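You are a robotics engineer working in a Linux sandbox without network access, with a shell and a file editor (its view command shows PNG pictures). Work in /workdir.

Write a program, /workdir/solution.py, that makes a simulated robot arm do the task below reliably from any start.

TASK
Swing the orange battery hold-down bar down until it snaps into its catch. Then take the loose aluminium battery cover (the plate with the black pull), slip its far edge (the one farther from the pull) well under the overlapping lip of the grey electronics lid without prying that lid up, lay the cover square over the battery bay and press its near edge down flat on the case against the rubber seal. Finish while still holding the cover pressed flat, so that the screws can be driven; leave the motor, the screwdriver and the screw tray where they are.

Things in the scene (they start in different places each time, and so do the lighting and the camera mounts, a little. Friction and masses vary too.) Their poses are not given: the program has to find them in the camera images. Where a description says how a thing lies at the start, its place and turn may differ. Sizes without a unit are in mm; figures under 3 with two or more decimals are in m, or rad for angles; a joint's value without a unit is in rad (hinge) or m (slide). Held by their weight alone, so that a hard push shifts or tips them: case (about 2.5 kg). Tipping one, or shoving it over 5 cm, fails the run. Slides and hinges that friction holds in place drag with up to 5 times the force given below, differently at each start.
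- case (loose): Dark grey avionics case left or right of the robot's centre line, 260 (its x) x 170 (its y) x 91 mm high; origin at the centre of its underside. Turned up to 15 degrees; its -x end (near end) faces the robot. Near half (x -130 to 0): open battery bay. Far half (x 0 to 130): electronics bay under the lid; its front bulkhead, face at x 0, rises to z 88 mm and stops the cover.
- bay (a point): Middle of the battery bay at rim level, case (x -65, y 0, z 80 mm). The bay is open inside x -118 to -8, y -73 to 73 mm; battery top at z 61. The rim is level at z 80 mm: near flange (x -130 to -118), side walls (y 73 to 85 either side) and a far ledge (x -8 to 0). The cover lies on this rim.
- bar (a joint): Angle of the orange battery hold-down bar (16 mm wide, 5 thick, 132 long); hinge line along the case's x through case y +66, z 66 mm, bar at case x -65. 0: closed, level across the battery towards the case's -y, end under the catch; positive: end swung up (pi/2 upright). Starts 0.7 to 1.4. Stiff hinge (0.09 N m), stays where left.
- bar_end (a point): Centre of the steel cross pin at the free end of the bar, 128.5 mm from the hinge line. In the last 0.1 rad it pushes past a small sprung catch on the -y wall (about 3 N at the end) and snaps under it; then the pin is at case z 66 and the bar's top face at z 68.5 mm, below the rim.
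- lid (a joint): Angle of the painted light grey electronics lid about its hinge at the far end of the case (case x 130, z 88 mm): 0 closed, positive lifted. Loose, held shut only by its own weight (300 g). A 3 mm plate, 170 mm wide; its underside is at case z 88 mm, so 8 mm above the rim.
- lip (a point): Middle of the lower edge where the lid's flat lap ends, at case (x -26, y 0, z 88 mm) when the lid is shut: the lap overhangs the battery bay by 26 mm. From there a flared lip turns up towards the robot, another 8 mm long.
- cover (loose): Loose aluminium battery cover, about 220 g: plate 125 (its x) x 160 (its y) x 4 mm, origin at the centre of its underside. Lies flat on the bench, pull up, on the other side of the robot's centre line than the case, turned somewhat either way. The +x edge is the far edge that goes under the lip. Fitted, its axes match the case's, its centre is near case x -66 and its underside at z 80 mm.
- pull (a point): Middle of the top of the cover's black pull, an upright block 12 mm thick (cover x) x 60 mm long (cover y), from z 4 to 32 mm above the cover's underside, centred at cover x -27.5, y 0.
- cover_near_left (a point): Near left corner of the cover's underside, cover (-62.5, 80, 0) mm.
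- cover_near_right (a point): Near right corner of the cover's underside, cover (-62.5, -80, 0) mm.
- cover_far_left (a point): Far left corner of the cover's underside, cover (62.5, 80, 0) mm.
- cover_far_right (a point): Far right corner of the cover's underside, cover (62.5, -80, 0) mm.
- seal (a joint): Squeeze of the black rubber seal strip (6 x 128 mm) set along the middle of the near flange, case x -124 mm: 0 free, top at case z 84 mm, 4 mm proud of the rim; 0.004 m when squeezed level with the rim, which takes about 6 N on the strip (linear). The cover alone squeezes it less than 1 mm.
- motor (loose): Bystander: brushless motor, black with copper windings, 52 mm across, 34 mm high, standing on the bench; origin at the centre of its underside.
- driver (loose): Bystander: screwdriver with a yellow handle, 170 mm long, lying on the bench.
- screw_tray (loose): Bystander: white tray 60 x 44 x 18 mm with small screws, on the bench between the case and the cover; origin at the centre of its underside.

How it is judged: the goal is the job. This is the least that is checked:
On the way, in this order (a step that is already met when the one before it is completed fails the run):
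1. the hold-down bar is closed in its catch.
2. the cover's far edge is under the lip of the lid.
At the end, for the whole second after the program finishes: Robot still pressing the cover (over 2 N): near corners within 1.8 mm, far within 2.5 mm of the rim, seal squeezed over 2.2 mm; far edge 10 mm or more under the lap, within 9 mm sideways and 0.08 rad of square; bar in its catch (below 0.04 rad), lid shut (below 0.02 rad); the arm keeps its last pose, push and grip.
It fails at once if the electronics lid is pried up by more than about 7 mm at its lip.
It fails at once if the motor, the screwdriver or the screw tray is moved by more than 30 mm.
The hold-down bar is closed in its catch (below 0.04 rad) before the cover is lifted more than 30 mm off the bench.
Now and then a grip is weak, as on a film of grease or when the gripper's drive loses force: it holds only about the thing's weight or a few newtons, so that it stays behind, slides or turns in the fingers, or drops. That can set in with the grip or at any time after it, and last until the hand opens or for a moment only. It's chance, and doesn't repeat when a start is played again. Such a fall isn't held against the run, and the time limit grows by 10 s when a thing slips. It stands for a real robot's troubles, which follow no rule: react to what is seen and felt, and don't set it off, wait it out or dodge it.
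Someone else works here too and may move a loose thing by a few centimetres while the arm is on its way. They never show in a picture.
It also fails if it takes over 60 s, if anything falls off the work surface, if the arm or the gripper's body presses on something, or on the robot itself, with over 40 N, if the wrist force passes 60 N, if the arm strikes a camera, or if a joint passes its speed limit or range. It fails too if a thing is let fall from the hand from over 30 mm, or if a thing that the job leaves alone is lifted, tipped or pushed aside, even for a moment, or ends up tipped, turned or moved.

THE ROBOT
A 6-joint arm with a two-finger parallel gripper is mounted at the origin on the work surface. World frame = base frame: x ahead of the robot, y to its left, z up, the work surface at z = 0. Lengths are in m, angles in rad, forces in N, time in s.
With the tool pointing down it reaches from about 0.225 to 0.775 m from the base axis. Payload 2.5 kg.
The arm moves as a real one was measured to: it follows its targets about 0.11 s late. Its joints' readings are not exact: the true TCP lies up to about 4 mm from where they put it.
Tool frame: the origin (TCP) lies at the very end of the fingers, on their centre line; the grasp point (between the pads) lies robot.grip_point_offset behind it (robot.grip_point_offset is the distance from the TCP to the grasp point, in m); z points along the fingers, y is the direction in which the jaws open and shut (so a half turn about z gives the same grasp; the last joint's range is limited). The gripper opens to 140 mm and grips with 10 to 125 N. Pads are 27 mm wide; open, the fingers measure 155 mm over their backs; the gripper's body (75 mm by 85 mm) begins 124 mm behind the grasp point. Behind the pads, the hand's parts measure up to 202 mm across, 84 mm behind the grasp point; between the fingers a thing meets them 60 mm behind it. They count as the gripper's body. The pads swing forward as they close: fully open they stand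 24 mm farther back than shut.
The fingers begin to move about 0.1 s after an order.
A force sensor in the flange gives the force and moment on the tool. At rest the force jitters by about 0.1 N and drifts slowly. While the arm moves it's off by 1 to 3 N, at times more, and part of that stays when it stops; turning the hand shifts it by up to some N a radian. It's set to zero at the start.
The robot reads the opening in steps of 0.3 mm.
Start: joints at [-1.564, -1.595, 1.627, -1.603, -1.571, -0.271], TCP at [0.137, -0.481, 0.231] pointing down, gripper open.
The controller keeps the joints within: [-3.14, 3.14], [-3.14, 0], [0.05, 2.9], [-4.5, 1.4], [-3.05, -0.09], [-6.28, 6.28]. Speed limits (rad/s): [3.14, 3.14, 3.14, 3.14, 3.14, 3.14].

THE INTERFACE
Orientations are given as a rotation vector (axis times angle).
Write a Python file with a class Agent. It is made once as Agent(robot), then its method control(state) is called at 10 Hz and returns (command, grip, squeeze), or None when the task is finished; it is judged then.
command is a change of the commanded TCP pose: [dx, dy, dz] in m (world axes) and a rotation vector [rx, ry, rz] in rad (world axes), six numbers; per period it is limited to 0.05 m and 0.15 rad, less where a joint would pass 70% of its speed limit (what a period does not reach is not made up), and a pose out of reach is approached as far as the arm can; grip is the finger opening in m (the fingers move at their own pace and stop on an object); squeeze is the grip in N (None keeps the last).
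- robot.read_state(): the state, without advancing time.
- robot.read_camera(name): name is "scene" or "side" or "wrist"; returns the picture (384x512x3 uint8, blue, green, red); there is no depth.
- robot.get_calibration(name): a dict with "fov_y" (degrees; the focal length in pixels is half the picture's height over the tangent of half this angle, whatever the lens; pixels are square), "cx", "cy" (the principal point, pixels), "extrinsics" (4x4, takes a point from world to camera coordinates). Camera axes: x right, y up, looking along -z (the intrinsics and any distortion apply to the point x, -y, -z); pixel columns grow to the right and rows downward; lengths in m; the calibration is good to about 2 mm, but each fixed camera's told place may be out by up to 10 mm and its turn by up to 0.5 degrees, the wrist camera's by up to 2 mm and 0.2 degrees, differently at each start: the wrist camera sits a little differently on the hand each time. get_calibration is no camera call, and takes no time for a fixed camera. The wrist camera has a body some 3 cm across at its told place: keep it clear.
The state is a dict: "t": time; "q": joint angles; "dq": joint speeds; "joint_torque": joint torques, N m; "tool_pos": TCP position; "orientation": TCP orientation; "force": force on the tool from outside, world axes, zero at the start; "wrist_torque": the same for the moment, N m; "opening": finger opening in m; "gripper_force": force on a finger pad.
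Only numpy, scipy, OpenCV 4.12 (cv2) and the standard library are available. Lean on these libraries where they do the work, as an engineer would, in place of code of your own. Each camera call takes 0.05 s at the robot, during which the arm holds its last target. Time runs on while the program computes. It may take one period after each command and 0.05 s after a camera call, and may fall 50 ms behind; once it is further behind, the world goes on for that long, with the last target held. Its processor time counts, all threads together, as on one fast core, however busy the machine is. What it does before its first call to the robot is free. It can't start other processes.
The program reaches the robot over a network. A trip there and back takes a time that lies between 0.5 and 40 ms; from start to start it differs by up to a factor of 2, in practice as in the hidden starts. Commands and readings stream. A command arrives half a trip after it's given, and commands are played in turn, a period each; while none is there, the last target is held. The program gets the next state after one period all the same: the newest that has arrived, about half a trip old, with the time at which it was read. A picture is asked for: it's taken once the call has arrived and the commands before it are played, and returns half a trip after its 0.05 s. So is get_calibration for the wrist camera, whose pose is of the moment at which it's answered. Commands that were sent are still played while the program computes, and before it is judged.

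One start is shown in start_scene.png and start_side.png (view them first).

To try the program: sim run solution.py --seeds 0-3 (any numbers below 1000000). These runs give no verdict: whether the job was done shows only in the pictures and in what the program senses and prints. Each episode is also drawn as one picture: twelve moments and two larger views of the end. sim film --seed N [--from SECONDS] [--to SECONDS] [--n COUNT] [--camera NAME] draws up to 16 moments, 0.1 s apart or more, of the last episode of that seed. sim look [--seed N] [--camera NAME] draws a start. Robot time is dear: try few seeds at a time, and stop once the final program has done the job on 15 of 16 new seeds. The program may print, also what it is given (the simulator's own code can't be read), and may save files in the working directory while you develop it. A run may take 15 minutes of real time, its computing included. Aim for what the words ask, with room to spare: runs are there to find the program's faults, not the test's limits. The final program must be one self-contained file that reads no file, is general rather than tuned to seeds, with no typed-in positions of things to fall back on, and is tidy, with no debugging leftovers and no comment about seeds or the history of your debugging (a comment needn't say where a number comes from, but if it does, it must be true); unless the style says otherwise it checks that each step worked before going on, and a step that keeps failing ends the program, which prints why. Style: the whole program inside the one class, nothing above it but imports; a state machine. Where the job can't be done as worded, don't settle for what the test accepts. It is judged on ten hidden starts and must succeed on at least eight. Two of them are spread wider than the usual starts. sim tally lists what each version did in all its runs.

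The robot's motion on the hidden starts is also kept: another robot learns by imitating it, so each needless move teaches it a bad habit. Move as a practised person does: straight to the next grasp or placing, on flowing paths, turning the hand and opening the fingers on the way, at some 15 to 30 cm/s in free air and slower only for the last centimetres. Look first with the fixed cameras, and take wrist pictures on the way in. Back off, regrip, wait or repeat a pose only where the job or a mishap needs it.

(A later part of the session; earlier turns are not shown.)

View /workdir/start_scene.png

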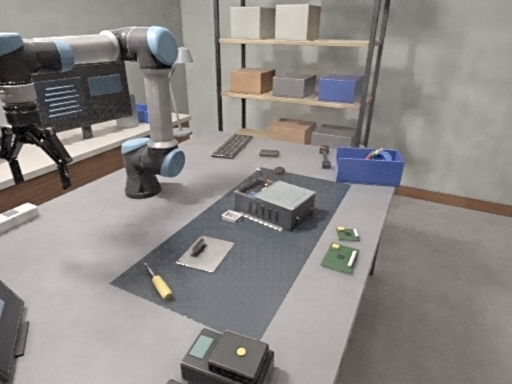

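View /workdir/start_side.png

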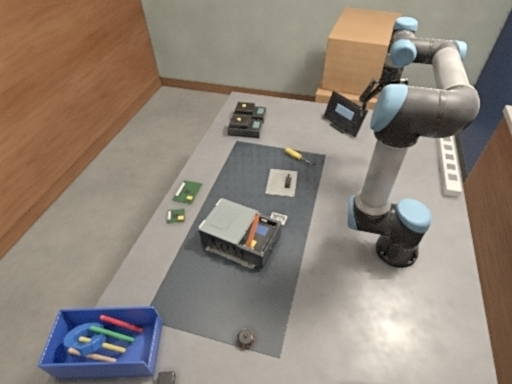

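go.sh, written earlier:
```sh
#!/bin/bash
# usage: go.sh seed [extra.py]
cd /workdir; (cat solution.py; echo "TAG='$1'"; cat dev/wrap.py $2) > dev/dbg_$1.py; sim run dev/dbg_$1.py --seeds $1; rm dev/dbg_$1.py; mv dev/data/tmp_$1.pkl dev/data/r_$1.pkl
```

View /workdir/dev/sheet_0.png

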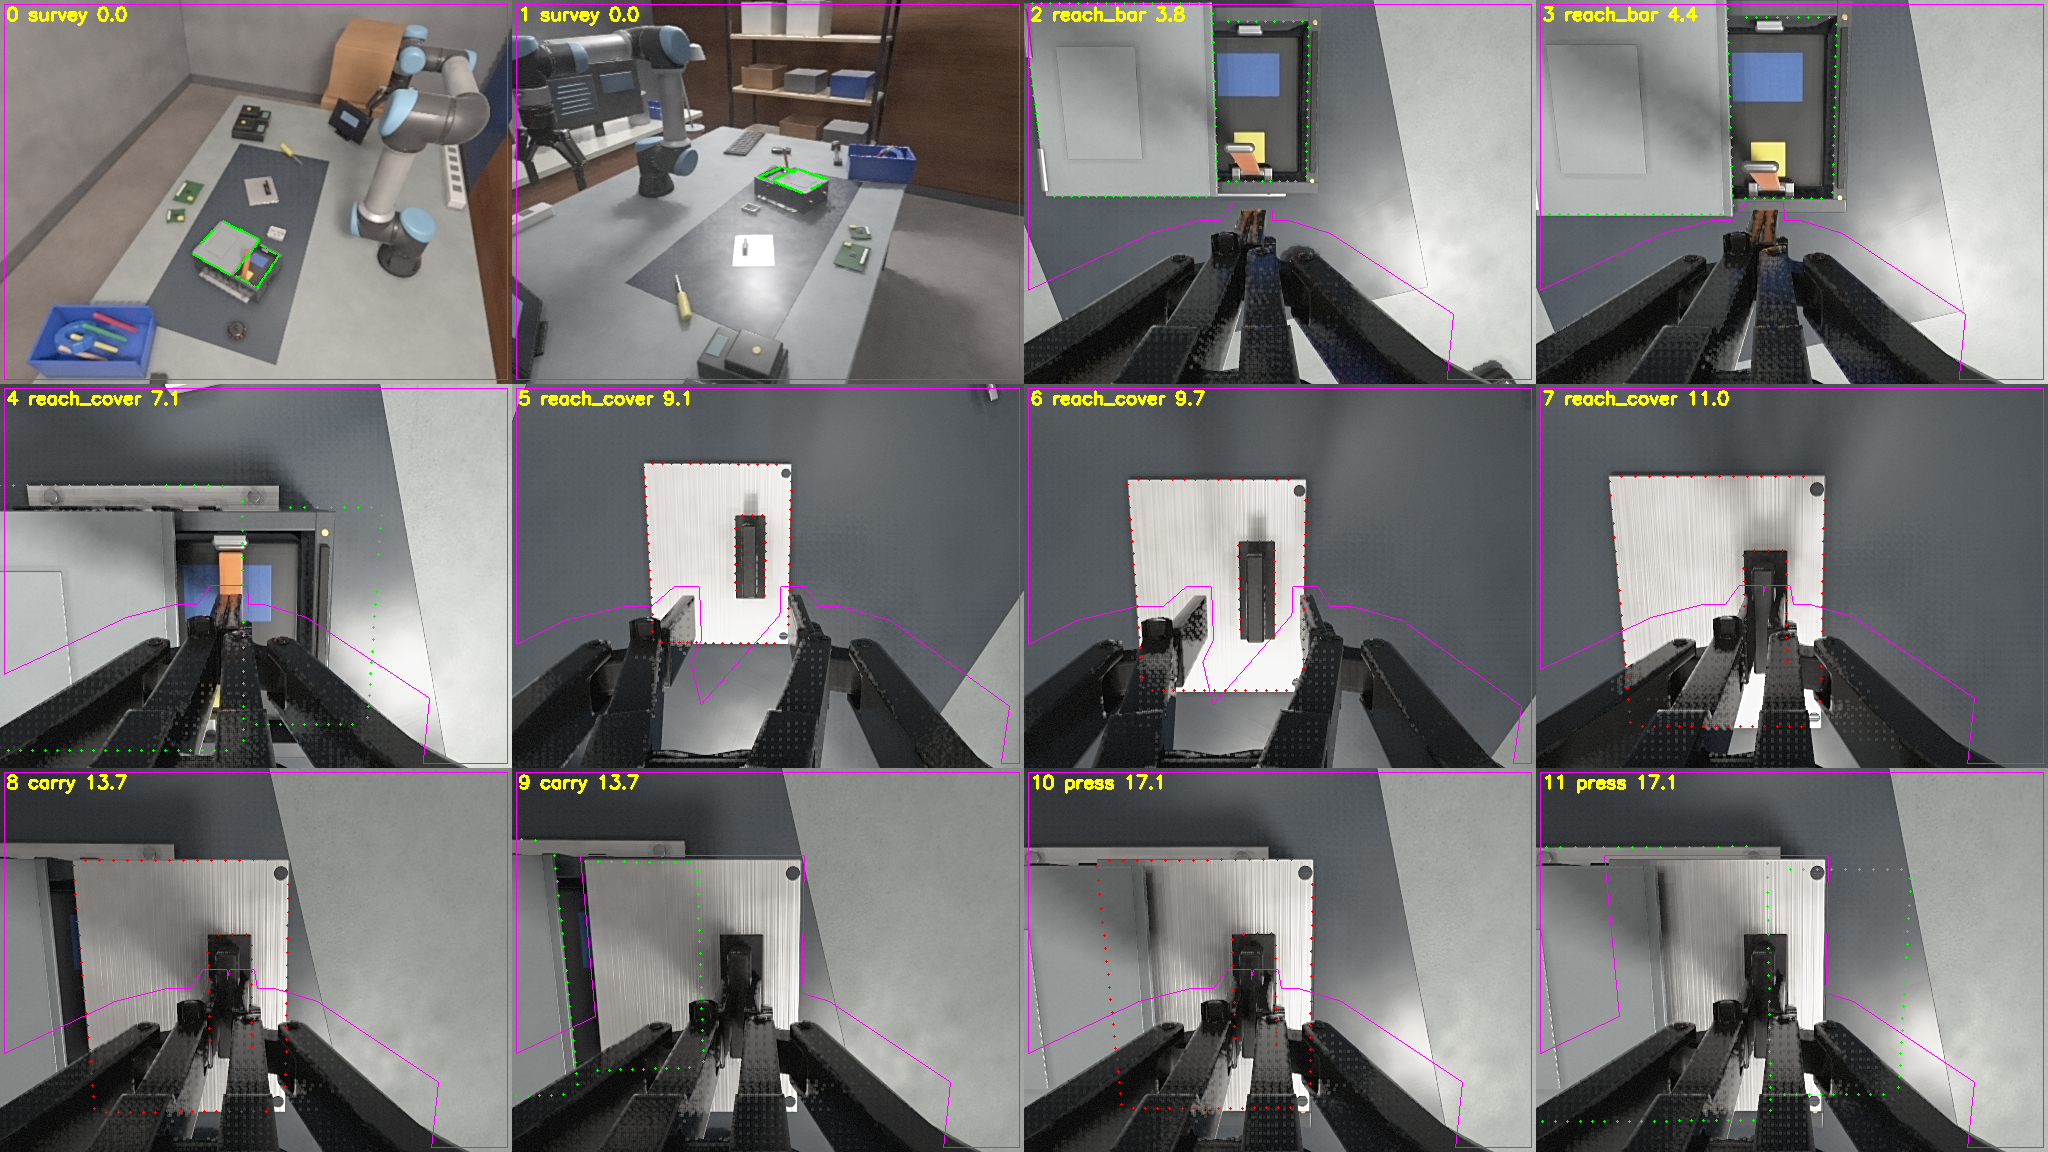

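```bash
cd /workdir; cat > dev/rock.py <<'E'
def _sc(self, free, bar=False, keep=True):
    if self.name=='reach_bar': return _Base.see_case(self,free,bar,keep)
    view=self.wrist_view()
    if self.held is not None:
        self.hide(view, view["tool"] @ self.held, [(x, y, z) for x in (-64, 64) for y in (-82, 82) for z in (0, 4)])
    self.fit(view,self.case_model,self.case,free,(5,3,2))
Agent.see_case=_sc
def _press(self):
    self.tare()
    yield from self.glide([self.cover_at(self.SEATED_EDGE, 0.002, 0)], 0.02)
    yield from self.hold(2)
    def servo(n,turn=(0,0,0)):
        for _ in range(n):
            f=self.load()[:3]
            d=np.clip((f-[0,0,12])*[1e-5,1e-5,2.5e-5],-3e-4,3e-4)
            T=self.target.copy(); c=T[:3,3]-[0,0,.01]; R=self.pose(turn=self.case[:3,:3]@np.array(turn))
            T=self.pose(c+d)@R@self.pose(-c)@T
            yield self.step(T)
    yield from servo(20)
    self.wrist_view()
    for ax in (1,0):
        for sg,n in((1,5),(-1,10),(1,5)):
            t=np.zeros(3);t[ax]=sg*.003
            yield from servo(n,t)
        yield from servo(3)
    return None
Agent.press=_press
E
dev/go.sh 1 dev/rock.py & dev/go.sh 2 dev/rock.py; wait; python3 dev/tr.py 1 close_bar | tail -12
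cat > dev/cop.py <<'E'
import pickle,sys,numpy as np
from scipy.spatial.transform import Rotation as R
np.set_printoptions(precision=1,suppress=True,linewidth=220,floatmode='fixed')
log,views,fits=pickle.load(open(f'/workdir/dev/data/r_{sys.argv[1]}.pkl','rb'))
for l in log:
    if l['name'] not in('press','insert'): continue
    st=l['st'];C=np.linalg.inv(l['case']);T=np.eye(4);T[:3,:3]=R.from_rotvec(st['orientation']).as_matrix();T[:3,3]=st['tool_pos']
    H=C@T@l['held'];F=C[:3,:3]@l['load'][:3];M=C[:3,:3]@l['load'][3:];L=.29
    print('%.2f %s'%(st['t'],l['name']),H[:3,3]*1e3,R.from_matrix(H[:3,:3]).as_rotvec()*1e3,'F',F,'M',M*100,'cop',np.array([-(M[1]+L*F[0]),M[0]-L*F[1]])/max(F[2],3)*1e3,'op %.1f'%(st['opening']*1e3))
E
python3 dev/cop.py 1; python3 dev/cop.py 2 | tail -62
```

```text
seed 1: ran (21.77 s, 0.06 s of it while the program computed)
  peaks (forces smoothed over 0.04 s; joint_speed as a share of its limit): {'wrist_N': 25.02, 'joint_speed': 0.26}
  printed:
       0.00 v0 fit case [ 527.1 -268.7    0. ] [0.    0.    0.252] sup 0.71 
       0.00 v1 fit case [ 536.3 -274.5    0. ] [0.    0.    0.225] sup 0.73 
       bar 0.86
    0.00 -> reach_bar
       2.15 v2 fit case [ 531.6 -267.1   -2.8] [0.    0.    0.239] sup 0.92 
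       bar 0.96
       2.74 v3 fit case [ 532.7 -269.1   -2.8] [0.    0.    0.242] sup 0.65 
       bar 0.99
    2.74 -> close_bar
    4.72 -> reach_cover
       5.12 v4 fit case [ 532.5 -267.6   -2.8] [0.    0.    0.236] sup 0.70 
       7.21 v5 fit cover [591.5 122.5  -5.5] [ 0.     0.    -0.129] sup 1.00 
       7.80 v6 fit cover [591.8 122.8  -4.8] [ 0.    0.   -0.13] sup 1.00 
       9.08 v7 fit cover [593.1 122.7  -5.7] [ 0.     0.    -0.128] sup 1.00 
    9.08 -> carry
       11.77 v8 fit cover [ 417.7 -293.9  106.3] [-0.009  0.065  0.24 ] sup 1.00 ('held', array([ 0.1, -0.2,  0.3]), array([-0.001,  0.   , -0.002]))
       11.77 v9 fit case [ 533.  -266.    -5.7] [0.    0.    0.234] sup 0.97 
    11.77 -> insert
    13.24 -> press
    20.43 -> None
seed 1 drawn, picture: /workdir/pics/film_19_1.png
1 run
seed 2: ran (23.11 s)
  peaks (forces smoothed over 0.04 s; joint_speed as a share of its limit): {'wrist_N': 28.33, 'joint_speed': 0.34}; upsets: ['cover was moved 19 mm at 8.1 s']
  printed:
       0.00 v0 fit case [568.8 194.4   0. ] [ 0.     0.    -0.209] sup 0.76 
       0.00 v1 fit case [553.6 198.1   0. ] [ 0.    0.   -0.26] sup 0.87 
       bar 0.98
    0.00 -> reach_bar
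       3.58 v2 fit case [556.7 185.8  -3.6] [ 0.     0.    -0.209] sup 0.88 
       bar 1.02
       4.25 v3 fit case [557.2 186.2  -3.6] [ 0.     0.    -0.208] sup 0.85 
       bar 1.05
    4.25 -> close_bar
    6.22 -> reach_cover
       6.62 v4 fit case [557.3 186.3  -3.6] [ 0.    0.   -0.21] sup 0.99 
       8.61 v5 fit cover [ 528.8 -257.    -7.2] [ 0.     0.    -0.304] sup 1.00 
       9.19 v6 fit cover [ 528.9 -257.1   -6.4] [ 0.     0.    -0.301] sup 0.98 
       10.47 v7 fit cover [ 528.4 -257.3   -6.7] [ 0.     0.    -0.302] sup 1.00 
    10.47 -> carry
       13.15 v8 fit cover [440.2 207.1 105.3] [ 0.016  0.064 -0.205] sup 0.95 ('held', array([0. , 0.2, 0.3]), array([0.009, 0.   , 0.003]))
       13.15 v9 fit case [558.2 186.5  -6.7] [ 0.    0.   -0.21] sup 0.97 
    13.15 -> insert
    14.61 -> press
    21.78 -> None
seed 2 drawn, picture: /workdir/pics/film_18_2.png
1 run
3.52 close_bar   [-65.1 -11.8 117.1] cmd [-65.0 -22.3  91.4] F [-1.4  3.3  2.2] M(Ncm) [67.9 54.1  0.2] op 0.0 gf 2 cpu 0
3.62 close_bar   [-65.1 -16.9 106.4] cmd [-65.0 -24.4  80.6] F [-1.0  2.3  1.3] M(Ncm) [78.2 67.4 -2.3] op 0.0 gf 2 cpu 0
3.73 close_bar   [-65.1 -20.8  95.3] cmd [-65.0 -25.2  74.8] F [-0.6  3.4  1.6] M(Ncm) [78.7 73.5 -1.7] op 0.0 gf 2 cpu 0
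3.83 close_bar   [-65.2 -23.3  84.6] cmd [-65.0 -25.2  73.8] F [-1.2  2.6  1.1] M(Ncm) [67.7 68.5 -2.7] op 0.0 gf 1 cpu 0
3.92 close_bar   [-65.2 -24.5  77.3] cmd [-65.0 -25.2  72.8] F [-1.8  4.3  5.3] M(Ncm) [123.0  76.3  -0.8] op 0.0 gf 3 cpu 0
4.03 close_bar   [-65.2 -24.8  74.4] cmd [-65.0 -25.2  71.8] F [-2.7  4.0  3.6] M(Ncm) [110.9  74.6  -2.8] op 0.0 gf 2 cpu 1
4.12 close_bar   [-65.1 -24.9  73.2] cmd [-65.0 -25.2  70.8] F [-1.5  3.0  2.5] M(Ncm) [78.5 60.4 -1.8] op 0.0 gf 1 cpu 0
4.22 close_bar   [-65.1 -25.0  72.2] cmd [-65.0 -25.2  69.8] F [-0.8  2.1  1.6] M(Ncm) [52.8 50.0 -1.6] op 0.0 gf 1 cpu 0
4.33 close_bar   [-65.1 -25.1  71.2] cmd [-65.0 -25.2  68.8] F [-0.8  1.6  1.2] M(Ncm) [26.6 37.5 -1.0] op 0.0 gf 1 cpu 0
4.42 close_bar   [-65.1 -25.2  70.2] cmd [-65.0 -25.2  67.8] F [-0.8  0.6  0.9] M(Ncm) [10.6 26.7 -1.5] op 0.0 gf 0 cpu 1
4.53 close_bar   [-65.1 -25.2  69.2] cmd [-65.0 -25.2  66.8] F [-0.4  1.5  2.5] M(Ncm) [29.7 41.2 -0.4] op 0.0 gf 1 cpu 0
4.62 close_bar   [-65.0 -25.2  68.3] cmd [-65.0 -25.2  65.8] F [-1.5  2.4  8.0] M(Ncm) [81.8 65.2  0.6] op 0.0 gf 4 cpu 0
11.77 insert [-117.3    4.9  113.5] [ 0.3 65.2 -1.2] F [0.0 0.0 0.0] M [0.0 0.0 0.0] cop [-0.0  0.0] op 8.5
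12.04 insert [-118.3    0.2  105.7] [ 0.6 65.3 -0.1] F [0.7 0.2 0.9] M [18.0 -7.7  0.4] cop [-46.0  44.7] op 8.5
12.14 insert [-116.4    0.1  103.0] [ 0.3 65.1 -0.1] F [0.4 1.0 0.1] M [ 18.7 -12.1  -0.7] cop [  1.3 -33.4] op 8.5
12.24 insert [-113.9    0.1   99.0] [ 0.5 65.2 -0.0] F [0.2 1.2 0.9] M [ 19.9 -13.5  -1.2] cop [ 24.2 -54.5] op 8.5
12.34 insert [-111.1    0.2   94.8] [ 0.6 65.3  0.0] F [0.7 0.1 0.1] M [ 19.2 -14.3  -0.2] cop [-16.1  58.7] op 8.5
12.44 insert [-108.2    0.2   90.9] [ 0.6 65.3  0.0] F [-0.1  0.3  0.9] M [ 19.3 -11.3  -1.6] cop [43.2 39.5] op 8.5
12.54 insert [-104.6    0.2   87.6] [ 0.7 65.4 -0.0] F [-0.3  1.1  0.5] M [ 19.1 -11.7  -1.4] cop [ 65.4 -37.8] op 8.5
12.64 insert [-100.2    0.2   85.6] [ 0.7 65.4 -0.0] F [0.0 1.4 0.5] M [ 18.9 -12.8  -0.9] cop [ 42.2 -70.2] op 8.5
12.74 insert [-95.4   0.2  85.0] [ 0.7 65.4 -0.0] F [-0.6  0.5  1.1] M [ 20.4 -13.2  -0.7] cop [105.4  19.7] op 8.5
12.84 insert [-90.4   0.2  84.9] [ 0.5 65.3  0.0] F [0.8 0.9 0.3] M [ 21.2 -13.1   0.0] cop [-34.0 -13.1] op 8.5
12.94 insert [-85.5   0.1  84.9] [ 0.5 65.3  0.0] F [0.8 1.1 0.6] M [ 22.9 -14.3  -0.9] cop [-29.9 -28.5] op 8.5
13.04 insert [-80.5   0.1  84.9] [ 0.5 65.3  0.0] F [-0.1  0.8  1.1] M [ 21.7 -13.6   0.5] cop [52.7 -1.4] op 8.5
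13.14 insert [-75.5   0.1  84.9] [ 0.5 65.3  0.0] F [0.2 1.2 0.9] M [ 21.9 -13.3  -0.2] cop [ 27.4 -46.9] op 8.5
13.24 press [-70.7   0.1  84.9] [ 0.5 65.3  0.0] F [0.0 0.0 0.0] M [0.0 0.0 0.0] cop [-0.0  0.0] op 8.5
13.34 press [-67.1   0.1  84.8] [ 0.4 63.9  0.2] F [ 0.9 -0.1  0.1] M [-2.1 -9.9  1.7] cop [-50.7   0.5] op 8.5
13.44 press [-66.0   0.2  83.9] [ 0.6 50.6  0.3] F [-0.5 -0.2 -0.2] M [-3.3  0.7  0.4] cop [42.5 12.8] op 8.5
13.54 press [-66.0   0.2  83.0] [ 0.8 24.9  0.2] F [-0.9  0.0  0.2] M [-1.9 20.3  0.3] cop [ 23.4 -10.9] op 8.5
13.64 press [-66.1   0.1  82.2] [ 0.5  6.7 -0.2] F [-0.2 -0.1  1.5] M [15.7  3.3 -4.2] cop [ 7.1 60.1] op 8.5
13.74 press [-66.0   0.1  82.1] [ 0.3  1.1 -0.2] F [0.4 0.3 2.9] M [25.5  2.3 -3.7] cop [-47.0  59.2] op 8.5
13.84 press [-66.0   0.1  82.0] [ 0.2  0.1 -0.1] F [-0.1  0.6  2.3] M [29.7 16.2 -4.2] cop [-47.7  41.1] op 8.5
13.94 press [-66.0   0.1  81.8] [0.2 0.0 0.0] F [-0.2  0.7  2.6] M [30.7 21.5 -4.3] cop [-54.8  32.9] op 8.5
14.04 press [-66.0   0.1  81.6] [ 0.1 -0.0  0.0] F [-0.2  0.7  3.5] M [32.6 23.8 -3.7] cop [-54.6  34.8] op 8.5
14.14 press [-66.0   0.1  81.4] [ 0.1 -0.0  0.0] F [-0.6  1.0  3.7] M [34.9 26.2 -4.2] cop [-23.3  19.9] op 8.5
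14.24 press [-66.0   0.1  81.2] [ 0.1 -0.1  0.0] F [-0.2  1.3  4.1] M [37.7 28.2 -4.6] cop [-58.6  -0.4] op 8.5
14.34 press [-66.0   0.1  81.0] [ 0.0 -0.1  0.0] F [-0.5  1.3  4.4] M [39.9 28.1 -4.6] cop [-28.2   6.6] op 8.5
14.44 press [-66.0   0.1  80.9] [-0.1 -0.1  0.0] F [-1.2  1.3  4.8] M [49.1 36.3 -4.9] cop [-3.8 21.8] op 8.5
14.54 press [-66.0   0.1  80.7] [-0.1 -0.1 -0.0] F [-1.2  1.6  6.2] M [57.4 44.0 -4.5] cop [-15.3  17.2] op 8.5
14.64 press [-66.0   0.0  80.6] [-0.2 -0.1 -0.0] F [-1.7  1.9  7.0] M [62.1 52.3 -4.7] cop [-4.5 10.1] op 8.5
14.74 press [-66.0   0.0  80.5] [-0.3 -0.1 -0.0] F [-2.1  1.6  7.9] M [68.9 59.2 -3.2] cop [ 1.9 28.7] op 8.5
14.84 press [-66.0   0.0  80.4] [-0.4 -0.2 -0.0] F [-2.0  1.8  8.4] M [72.8 63.1 -4.9] cop [-7.2 24.3] op 8.5
14.94 press [-66.0   0.0  80.3] [-0.5 -0.2 -0.0] F [-2.4  2.1  8.8] M [77.3 63.1 -3.4] cop [ 6.0 17.4] op 8.5
15.04 press [-66.0  -0.0  80.3] [-0.6 -0.3 -0.0] F [-2.1  2.1  9.9] M [87.1 69.3 -4.0] cop [-7.4 25.7] op 8.5
15.14 press [-66.0  -0.0  80.3] [-0.7 -0.3 -0.0] F [-2.3  2.4 10.9] M [97.6 73.5 -6.0] cop [-6.2 26.5] op 8.5
15.24 press [-66.0  -0.0  80.3] [-0.8 -0.4 -0.0] F [-2.1  2.7 11.4] M [100.4  73.3  -4.1] cop [-10.7  20.0] op 8.5
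15.34 press [-66.0  -0.0  80.3] [-0.9 -0.5 -0.0] F [-2.0  2.4 11.3] M [97.8 71.0 -4.3] cop [-11.0  25.3] op 8.5
15.44 press [-66.0   0.0  80.3] [-0.9 -0.5 -0.0] F [-1.9  2.1 11.9] M [93.7 66.9 -4.7] cop [-8.9 27.6] op 8.5
15.54 press [-66.0   0.0  80.3] [-1.0 -0.6 -0.0] F [-1.9  2.0 11.5] M [88.3 61.7 -4.5] cop [-5.9 27.2] op 8.5
15.64 press [-66.1  -0.0  80.3] [-1.1 -0.6 -0.0] F [-1.9  1.9 11.4] M [81.7 55.8 -4.6] cop [ 0.4 23.6] op 8.5
15.74 press [-66.1   0.0  80.3] [-1.1 -0.6 -0.0] F [-1.7  1.8 11.3] M [77.9 52.4 -4.6] cop [-2.9 21.5] op 8.5
15.93 press [-66.1   0.0  80.3] [-1.2 -0.4 -0.0] F [-2.0  1.7 11.5] M [73.5 50.8 -5.4] cop [ 7.5 22.2] op 8.5
16.03 press [-66.1   0.1  80.2] [-1.0  1.6 -0.0] F [-3.2  2.1 11.9] M [93.2 61.1 -5.0] cop [25.4 26.5] op 8.5
16.13 press [-66.2   0.1  80.1] [-1.1  4.4 -0.0] F [-3.4  2.1 12.3] M [96.2 70.9 -4.6] cop [22.7 27.6] op 8.5
16.23 press [-66.2   0.1  80.0] [-1.1  7.4 -0.1] F [-3.8  2.0 12.7] M [96.3 77.2 -5.0] cop [25.1 29.2] op 8.5
16.33 press [-66.3   0.1  80.0] [-1.1 10.4 -0.1] F [-4.0  2.2 13.3] M [100.2  81.8  -3.6] cop [25.4 27.7] op 8.5
16.43 press [-66.3   0.1  79.9] [-1.2 13.0 -0.1] F [-4.6  2.1 14.1] M [107.5  92.3  -4.8] cop [28.4 32.7] op 8.5
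16.53 press [-66.3   0.0  80.0] [-1.3 11.9 -0.1] F [-3.3  1.3 12.3] M [71.1 59.3 -3.5] cop [29.1 26.5] op 8.5
16.63 press [-66.3   0.0  80.1] [-1.4  9.2 -0.1] F [-2.0  0.4 10.9] M [44.0 25.8 -4.2] cop [28.6 28.7] op 8.5
16.73 press [-66.2   0.1  80.2] [-1.4  6.1 -0.1] F [-1.2 -0.1 10.4] M [26.2  1.0 -4.1] cop [31.8 29.1] op 8.5
16.83 press [-66.2   0.1  80.2] [-1.4  3.0 -0.0] F [-0.5 -0.3  9.5] M [ 19.0 -14.3  -5.6] cop [31.5 30.8] op 8.5
16.93 press [-66.1   0.1  80.3] [-1.4 -0.2  0.0] F [ 0.4 -0.3 10.0] M [ 20.5 -26.5  -6.1] cop [15.8 29.1] op 8.5
17.03 press [-66.1   0.1  80.4] [-1.4 -3.3  0.0] F [ 0.9 -0.6 10.8] M [ 24.7 -34.7  -6.9] cop [ 8.0 39.0] op 8.5
17.13 press [-66.0   0.0  80.4] [-1.5 -6.4  0.1] F [ 0.9  0.1 11.6] M [ 35.4 -37.4  -8.0] cop [10.5 27.1] op 8.5
17.23 press [-66.0   0.0  80.5] [-1.5 -9.4  0.1] F [ 1.4  0.5 12.9] M [ 51.7 -33.1  -9.1] cop [-6.6 28.0] op 8.5
17.33 press [-66.0   0.0  80.7] [ -1.6 -12.5   0.1] F [ 0.9  1.0 13.4] M [ 68.6 -24.5  -9.4] cop [-2.2 29.1] op 8.5
17.43 press [-65.9   0.0  80.8] [ -1.7 -15.1   0.1] F [ 1.3  1.2 14.5] M [ 76.8 -22.4  -9.1] cop [-9.8 28.9] op 8.5
17.53 press [-66.0   0.1  80.8] [ -1.6 -14.1   0.1] F [ 1.6  0.8 12.7] M [ 69.9 -25.7  -9.0] cop [-15.6  36.8] op 8.5
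17.63 press [-66.0   0.1  80.7] [ -1.5 -11.4   0.1] F [ 1.4  0.6 11.4] M [ 51.7 -27.8  -9.0] cop [-11.8  29.2] op 8.5
17.73 press [-66.0   0.1  80.5] [-1.4 -8.3  0.1] F [ 1.4  0.4 10.5] M [ 37.2 -27.1  -7.5] cop [-12.0  24.4] op 8.5
17.83 press [-66.0   0.1  80.4] [-1.4 -5.2  0.0] F [ 0.5  0.8 10.6] M [ 32.6 -14.5  -6.6] cop [-0.9  9.4] op 8.5
17.93 press [-66.1   0.1  80.3] [-1.4 -2.3  0.0] F [-0.1  1.1 11.1] M [37.8  3.1 -6.4] cop [0.7 6.0] op 8.5
18.03 press [-66.1   0.1  80.3] [-1.5 -1.3  0.0] F [-0.5  0.3 11.6] M [33.7  5.1 -5.0] cop [ 9.0 20.6] op 8.5
18.13 press [-66.1   0.1  80.3] [-1.5 -1.1 -0.0] F [-0.7  0.7 11.8] M [36.5  5.1 -5.7] cop [11.9 12.5] op 8.5
18.23 press [-66.1   0.1  80.3] [-1.3 -1.2 -0.0] F [-0.5  0.5 11.7] M [35.2  1.3 -5.9] cop [12.1 16.6] op 8.5
18.33 press [-66.1   0.1  80.3] [ 0.7 -1.1  0.0] F [-0.7  1.2 12.0] M [54.4 14.4 -5.6] cop [ 5.4 16.5] op 8.5
18.43 press [-66.1   0.2  80.2] [ 3.6 -1.0  0.0] F [-1.4  2.3 12.6] M [73.8 21.0 -5.7] cop [15.4  6.5] op 8.5
18.53 press [-66.1   0.3  80.3] [ 6.7 -1.0  0.1] F [-1.3  3.3 13.5] M [88.0 24.5 -6.0] cop [10.0 -4.7] op 8.5
18.63 press [-66.1   0.3  80.2] [ 9.8 -1.0  0.1] F [-0.9  3.9 12.9] M [94.2 23.3 -5.4] cop [  2.3 -15.8] op 8.5
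18.73 press [-66.1   0.4  80.3] [12.4 -1.0  0.1] F [-0.8  3.5 12.5] M [99.0 18.9 -5.2] cop [ 3.9 -2.0] op 8.5
18.83 press [-66.1   0.4  80.3] [11.3 -1.1  0.2] F [-0.7  2.9 11.5] M [59.5  3.2 -5.4] cop [ 14.0 -21.5] op 8.5
18.93 press [-66.1   0.3  80.3] [ 8.5 -1.1  0.1] F [ 0.1  0.8 10.8] M [ 24.3 -12.8  -4.7] cop [10.4  0.8] op 8.5
19.03 press [-66.1   0.3  80.3] [ 5.5 -1.2  0.1] F [ 0.1 -0.7 10.2] M [  1.5 -19.9  -5.3] cop [17.4 22.2] op 8.5
19.13 press [-66.1   0.2  80.3] [ 2.3 -1.2  0.0] F [ 0.6 -1.5 10.1] M [-11.6 -22.7  -5.0] cop [ 4.7 31.9] op 8.5
19.23 press [-66.1   0.1  80.3] [-0.8 -1.2 -0.0] F [ 0.5 -2.2 10.6] M [-12.8 -19.5  -4.6] cop [ 3.5 48.4] op 8.5
19.33 press [-66.1   0.1  80.3] [-3.9 -1.3 -0.0] F [ 0.1 -2.1 12.1] M [ -3.6 -10.1  -5.5] cop [ 5.0 46.6] op 8.5
19.43 press [-66.1  -0.0  80.3] [-7.1 -1.3 -0.1] F [ 0.1 -2.0 13.1] M [ 8.2 -1.5 -3.6] cop [-0.7 51.3] op 8.5
19.53 press [-66.1  -0.1  80.4] [-10.2  -1.4  -0.1] F [ 0.1 -2.5 13.9] M [16.2  5.1 -4.5] cop [-5.1 64.5] op 8.5
19.63 press [-66.1  -0.1  80.5] [-13.3  -1.4  -0.1] F [-0.5 -2.3 14.4] M [21.5  9.2 -4.2] cop [ 3.1 62.1] op 8.5
19.73 press [-66.1  -0.2  80.5] [-16.0  -1.4  -0.1] F [-0.8 -2.5 14.9] M [19.6 13.0 -5.6] cop [ 7.5 61.0] op 8.5
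19.83 press [-66.1  -0.1  80.5] [-14.8  -1.4  -0.1] F [-0.7 -2.2 13.5] M [26.4 10.4 -3.2] cop [ 7.7 67.3] op 8.5
19.93 press [-66.1  -0.1  80.5] [-12.0  -1.3  -0.1] F [-0.6 -2.0 12.6] M [25.3  0.8 -5.5] cop [13.3 67.2] op 8.5
20.03 press [-66.1  -0.0  80.5] [-8.8 -1.3 -0.1] F [-0.4 -1.7 11.5] M [23.4 -7.9 -5.9] cop [16.1 63.4] op 8.5
20.13 press [-66.1   0.0  80.4] [-5.6 -1.2 -0.1] F [-0.2 -1.3 10.5] M [ 23.7 -15.8  -5.5] cop [20.7 57.7] op 8.5
20.23 press [-66.1   0.1  80.3] [-2.6 -1.2 -0.0] F [ 0.2 -0.5  9.5] M [ 28.5 -19.1  -5.8] cop [12.9 46.0] op 8.5
20.33 press [-66.1   0.1  80.3] [-1.6 -1.2 -0.0] F [ 0.1 -0.7  9.6] M [ 28.3 -20.6  -5.7] cop [19.5 49.0] op 8.5
15.51 press [-66.0  -0.0  81.5] [-0.0 -0.1  0.0] F [-1.0 -0.0  4.7] M [-15.4  37.0   3.4] cop [-15.8 -30.2] op 8.5
15.61 press [-66.0  -0.0  81.3] [-0.0 -0.1  0.0] F [-1.0 -0.3  5.0] M [-15.8  38.9   3.3] cop [-18.9 -16.7] op 8.5
15.71 press [-66.0  -0.0  81.1] [-0.0 -0.2  0.0] F [-0.6 -0.5  4.9] M [-18.1  40.6   3.5] cop [-45.0  -7.8] op 8.5
15.81 press [-66.0  -0.0  80.9] [-0.0 -0.2  0.0] F [-0.8 -0.3  4.9] M [-18.3  41.5   3.2] cop [-40.4 -18.7] op 8.5
15.91 press [-66.0  -0.0  80.8] [ 0.0 -0.2  0.0] F [-1.0 -0.1  5.6] M [-19.2  43.5   2.5] cop [-26.9 -29.5] op 8.5
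16.01 press [-66.0  -0.0  80.7] [ 0.0 -0.3  0.0] F [-1.7 -0.4  6.9] M [-23.6  59.4   2.0] cop [-14.0 -16.2] op 8.5
16.11 press [-66.0   0.0  80.5] [ 0.1 -0.3  0.1] F [-2.5 -0.6  7.8] M [-26.5  70.8   2.7] cop [  1.9 -11.8] op 8.5
16.21 press [-66.0   0.0  80.4] [ 0.1 -0.4  0.1] F [-2.2 -0.4  8.3] M [-29.5  78.5   2.1] cop [-18.0 -20.8] op 8.5
16.31 press [-66.0   0.0  80.4] [ 0.1 -0.5  0.1] F [-2.6 -0.4  9.2] M [-31.6  84.7   2.4] cop [ -9.1 -22.2] op 8.5
16.41 press [-66.0   0.0  80.3] [ 0.2 -0.6  0.1] F [-2.8 -0.6 10.1] M [-36.6  97.3   2.4] cop [-14.6 -20.4] op 8.5
16.51 press [-66.0   0.0  80.3] [ 0.2 -0.7  0.1] F [-2.9 -0.7 11.2] M [-43.1 106.9   2.2] cop [-19.5 -20.3] op 8.5
16.61 press [-66.0   0.0  80.3] [ 0.2 -0.8  0.1] F [-3.2 -0.5 11.4] M [-44.8 109.2   2.7] cop [-14.6 -26.7] op 8.5
16.71 press [-66.0   0.0  80.3] [ 0.2 -0.9  0.1] F [-2.9 -0.7 11.6] M [-44.0 104.8   2.1] cop [-18.4 -19.7] op 8.5
16.81 press [-66.0   0.0  80.3] [ 0.3 -1.0  0.1] F [-2.4 -0.8 11.5] M [-42.9  98.9   2.0] cop [-25.6 -18.3] op 8.5
16.91 press [-66.0   0.0  80.3] [ 0.3 -1.0  0.1] F [-2.3 -0.6 11.7] M [-39.7  92.3   2.7] cop [-22.1 -19.4] op 8.5
17.01 press [-66.0   0.0  80.3] [ 0.3 -1.1  0.1] F [-2.5 -0.4 11.5] M [-38.3  87.1   2.7] cop [-12.3 -22.2] op 8.5
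17.11 press [-66.0   0.0  80.3] [ 0.3 -1.1  0.1] F [-2.3 -0.6 11.2] M [-36.1  83.0   3.1] cop [-14.2 -16.2] op 8.5
17.28 press [-66.1   0.0  80.3] [ 0.4 -0.8  0.1] F [-2.4 -0.7 11.4] M [-33.7  77.1   2.8] cop [ -6.8 -11.8] op 8.5
17.38 press [-66.1  -0.0  80.2] [0.3 1.3 0.1] F [-3.3 -0.8 11.8] M [-44.2  95.7   2.9] cop [  0.4 -18.6] op 8.5
17.48 press [-66.2  -0.0  80.2] [0.3 4.2 0.1] F [-3.6 -1.0 11.9] M [-48.8 111.2   1.6] cop [ -5.2 -17.8] op 8.5
17.58 press [-66.2  -0.0  80.1] [0.3 7.2 0.1] F [-4.2 -1.5 12.7] M [-50.4 120.9   1.3] cop [ 0.9 -5.9] op 8.5
17.68 press [-66.3  -0.0  80.0] [ 0.3 10.2  0.1] F [-4.8 -1.4 12.6] M [-52.9 129.5   2.1] cop [ 8.8 -9.7] op 8.5
17.78 press [-66.3  -0.0  80.0] [ 0.3 12.6  0.1] F [-5.5 -1.5 13.6] M [-54.1 144.2   2.1] cop [11.1 -7.7] op 8.5
17.88 press [-66.3   0.0  80.0] [ 0.3 11.2  0.2] F [-3.7 -0.9 11.9] M [-36.3  95.8   0.8] cop [ 9.1 -7.6] op 8.5
17.98 press [-66.3   0.0  80.1] [0.4 8.4 0.1] F [-2.2 -0.3 10.5] M [-19.4  52.1   1.7] cop [ 10.3 -11.2] op 8.5
18.08 press [-66.2   0.0  80.2] [0.5 5.3 0.1] F [-0.3  0.1  9.5] M [-7.1 19.5  2.6] cop [-9.9 -9.4] op 8.5
18.18 press [-66.2   0.0  80.2] [0.5 2.2 0.1] F [0.3 0.2 9.4] M [-3.4  2.8  3.8] cop [-13.2  -9.9] op 8.5
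18.28 press [-66.1   0.0  80.3] [ 0.5 -0.9  0.0] F [ 0.7  0.5 10.4] M [-6.4 -0.4  3.7] cop [-20.3 -21.1] op 8.5
18.38 press [-66.1   0.0  80.4] [ 0.6 -4.1  0.0] F [ 1.4  0.1 11.2] M [-11.7   2.3   4.0] cop [-37.9 -13.9] op 8.5
18.48 press [-66.0   0.0  80.5] [ 0.6 -7.2  0.0] F [ 0.7  0.2 12.4] M [-22.0  17.7   5.6] cop [-30.9 -22.3] op 8.5
18.58 press [-66.0   0.0  80.6] [  0.6 -10.3   0.0] F [ 0.0 -0.0 13.8] M [-32.2  36.0   4.3] cop [-26.9 -22.3] op 8.5
18.68 press [-65.9   0.0  80.8] [  0.6 -13.4   0.0] F [ 0.4 -0.6 14.6] M [-40.2  50.2   5.6] cop [-42.2 -15.9] op 8.5
18.78 press [-65.9   0.0  80.9] [  0.6 -15.9   0.0] F [ 0.2 -0.3 14.4] M [-42.0  40.8   4.4] cop [-33.0 -23.3] op 8.5
18.88 press [-66.0  -0.0  80.9] [  0.6 -14.5  -0.0] F [ 0.6 -0.1 12.3] M [-31.8  27.6   6.1] cop [-35.4 -23.5] op 8.5
18.98 press [-66.0  -0.0  80.8] [  0.5 -11.7  -0.0] F [ 0.3  0.4 10.7] M [-23.0  10.5   5.8] cop [-19.0 -32.8] op 8.5
19.08 press [-66.0  -0.0  80.6] [ 0.5 -8.6 -0.0] F [0.9 0.1 9.8] M [-16.9   0.0   4.6] cop [-25.3 -19.6] op 8.5
19.18 press [-66.0  -0.0  80.5] [ 0.5 -5.5  0.0] F [0.7 0.5 9.1] M [-13.4  -2.3   4.8] cop [-19.7 -29.9] op 8.5
19.28 press [-66.1  -0.0  80.3] [ 0.5 -2.7  0.0] F [-0.8  0.3 10.9] M [-20.9  33.7   4.1] cop [ -9.5 -26.4] op 8.5
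19.38 press [-66.1  -0.0  80.3] [ 0.5 -1.9  0.0] F [-0.6 -0.2 11.7] M [-27.7  44.2   3.9] cop [-21.9 -17.8] op 8.5
19.48 press [-66.1  -0.0  80.3] [ 0.5 -1.8  0.0] F [-1.0  0.0 12.0] M [-28.4  39.4   4.4] cop [ -7.9 -24.1] op 8.5
19.58 press [-66.1   0.0  80.3] [ 0.8 -1.9  0.0] F [-1.0  0.1 12.1] M [-28.6  39.1   3.5] cop [ -9.5 -26.2] op 8.5
19.68 press [-66.1   0.1  80.3] [ 3.0 -1.9  0.1] F [-0.6  0.5 11.9] M [-14.2  31.5   3.7] cop [-12.4 -25.3] op 8.5
19.78 press [-66.0   0.1  80.4] [ 6.0 -2.0  0.1] F [-0.7  1.1 12.8] M [-6.4 41.3  3.8] cop [-16.8 -29.8] op 8.5
19.88 press [-66.0   0.2  80.4] [ 9.0 -2.1  0.2] F [-1.2  1.6 13.8] M [-3.0 49.6  4.4] cop [-10.4 -36.5] op 8.5
19.98 press [-66.0   0.2  80.5] [12.1 -2.2  0.2] F [-1.1  2.2 14.1] M [-2.3 59.2  4.5] cop [-19.0 -46.0] op 8.5
20.08 press [-66.0   0.3  80.6] [14.6 -2.2  0.2] F [-1.1  2.3 14.3] M [ 1.7 60.8  4.8] cop [-19.5 -45.6] op 8.5
20.18 press [-66.1   0.2  80.6] [13.3 -2.1  0.2] F [-1.6  1.8 13.1] M [-7.7 53.9  4.1] cop [ -6.8 -45.9] op 8.5
20.28 press [-66.1   0.2  80.5] [10.4 -2.0  0.2] F [-0.8  0.8 11.1] M [-18.0  36.7   3.9] cop [-13.2 -37.9] op 8.5
20.38 press [-66.1   0.1  80.5] [ 7.3 -1.9  0.1] F [-0.2  0.2 10.1] M [-22.9  16.2   4.2] cop [ -9.0 -27.3] op 8.5
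20.48 press [-66.1   0.1  80.4] [ 4.2 -1.8  0.1] F [0.6 0.0 9.4] M [-28.8   4.1   3.9] cop [-23.4 -31.1] op 8.5
20.58 press [-66.1   0.0  80.3] [ 1.1 -1.7 -0.0] F [ 0.8 -0.8  8.6] M [-32.5  -3.2   3.4] cop [-21.8 -12.3] op 8.5
20.68 press [-66.1  -0.0  80.3] [-2.0 -1.8 -0.0] F [-0.2 -2.0 10.9] M [-62.3  31.0   4.8] cop [-22.9  -4.1] op 8.5
20.78 press [-66.1  -0.1  80.3] [-5.1 -1.8 -0.1] F [-1.1 -3.3 12.1] M [-83.7  53.0   4.0] cop [-17.5  11.0] op 8.5
20.88 press [-66.1  -0.2  80.3] [-8.2 -1.8 -0.1] F [-1.5 -4.3 13.0] M [-96.9  65.2   3.2] cop [-16.4  22.3] op 8.5
20.98 press [-66.1  -0.2  80.3] [-11.2  -1.8  -0.2] F [-1.1 -5.0 12.8] M [-101.2   63.9    3.4] cop [-25.4  34.3] op 8.5
21.08 press [-66.1  -0.3  80.3] [-13.6  -1.9  -0.2] F [-1.2 -4.5 13.0] M [-104.7   65.1    3.1] cop [-22.7  20.7] op 8.5
21.18 press [-66.1  -0.3  80.4] [-12.2  -2.0  -0.2] F [-0.5 -3.6 11.8] M [-68.4  27.2   3.4] cop [-10.9  29.8] op 8.5
21.28 press [-66.1  -0.2  80.3] [-9.4 -2.0 -0.2] F [ 0.1 -2.2 10.4] M [-36.3   7.4   5.2] cop [-11.2  27.7] op 8.5
21.38 press [-66.1  -0.2  80.3] [-6.2 -2.0 -0.1] F [ 0.7 -0.9 10.1] M [-13.8   1.5   4.6] cop [-22.6  12.9] op 8.5
21.48 press [-66.1  -0.1  80.3] [-3.1 -2.1 -0.0] F [ 0.4 -0.1 10.9] M [1.7 4.8 4.8] cop [-16.2   3.8] op 8.5
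21.58 press [-66.1  -0.0  80.3] [-0.2 -2.1  0.0] F [ 0.2  0.6 11.2] M [14.6 10.1  4.3] cop [-13.5  -2.2] op 8.5
21.68 press [-66.1  -0.0  80.3] [ 0.7 -2.1  0.0] F [ 0.3  0.7 12.0] M [12.4 17.4  4.9] cop [-20.5  -6.9] op 8.5
```

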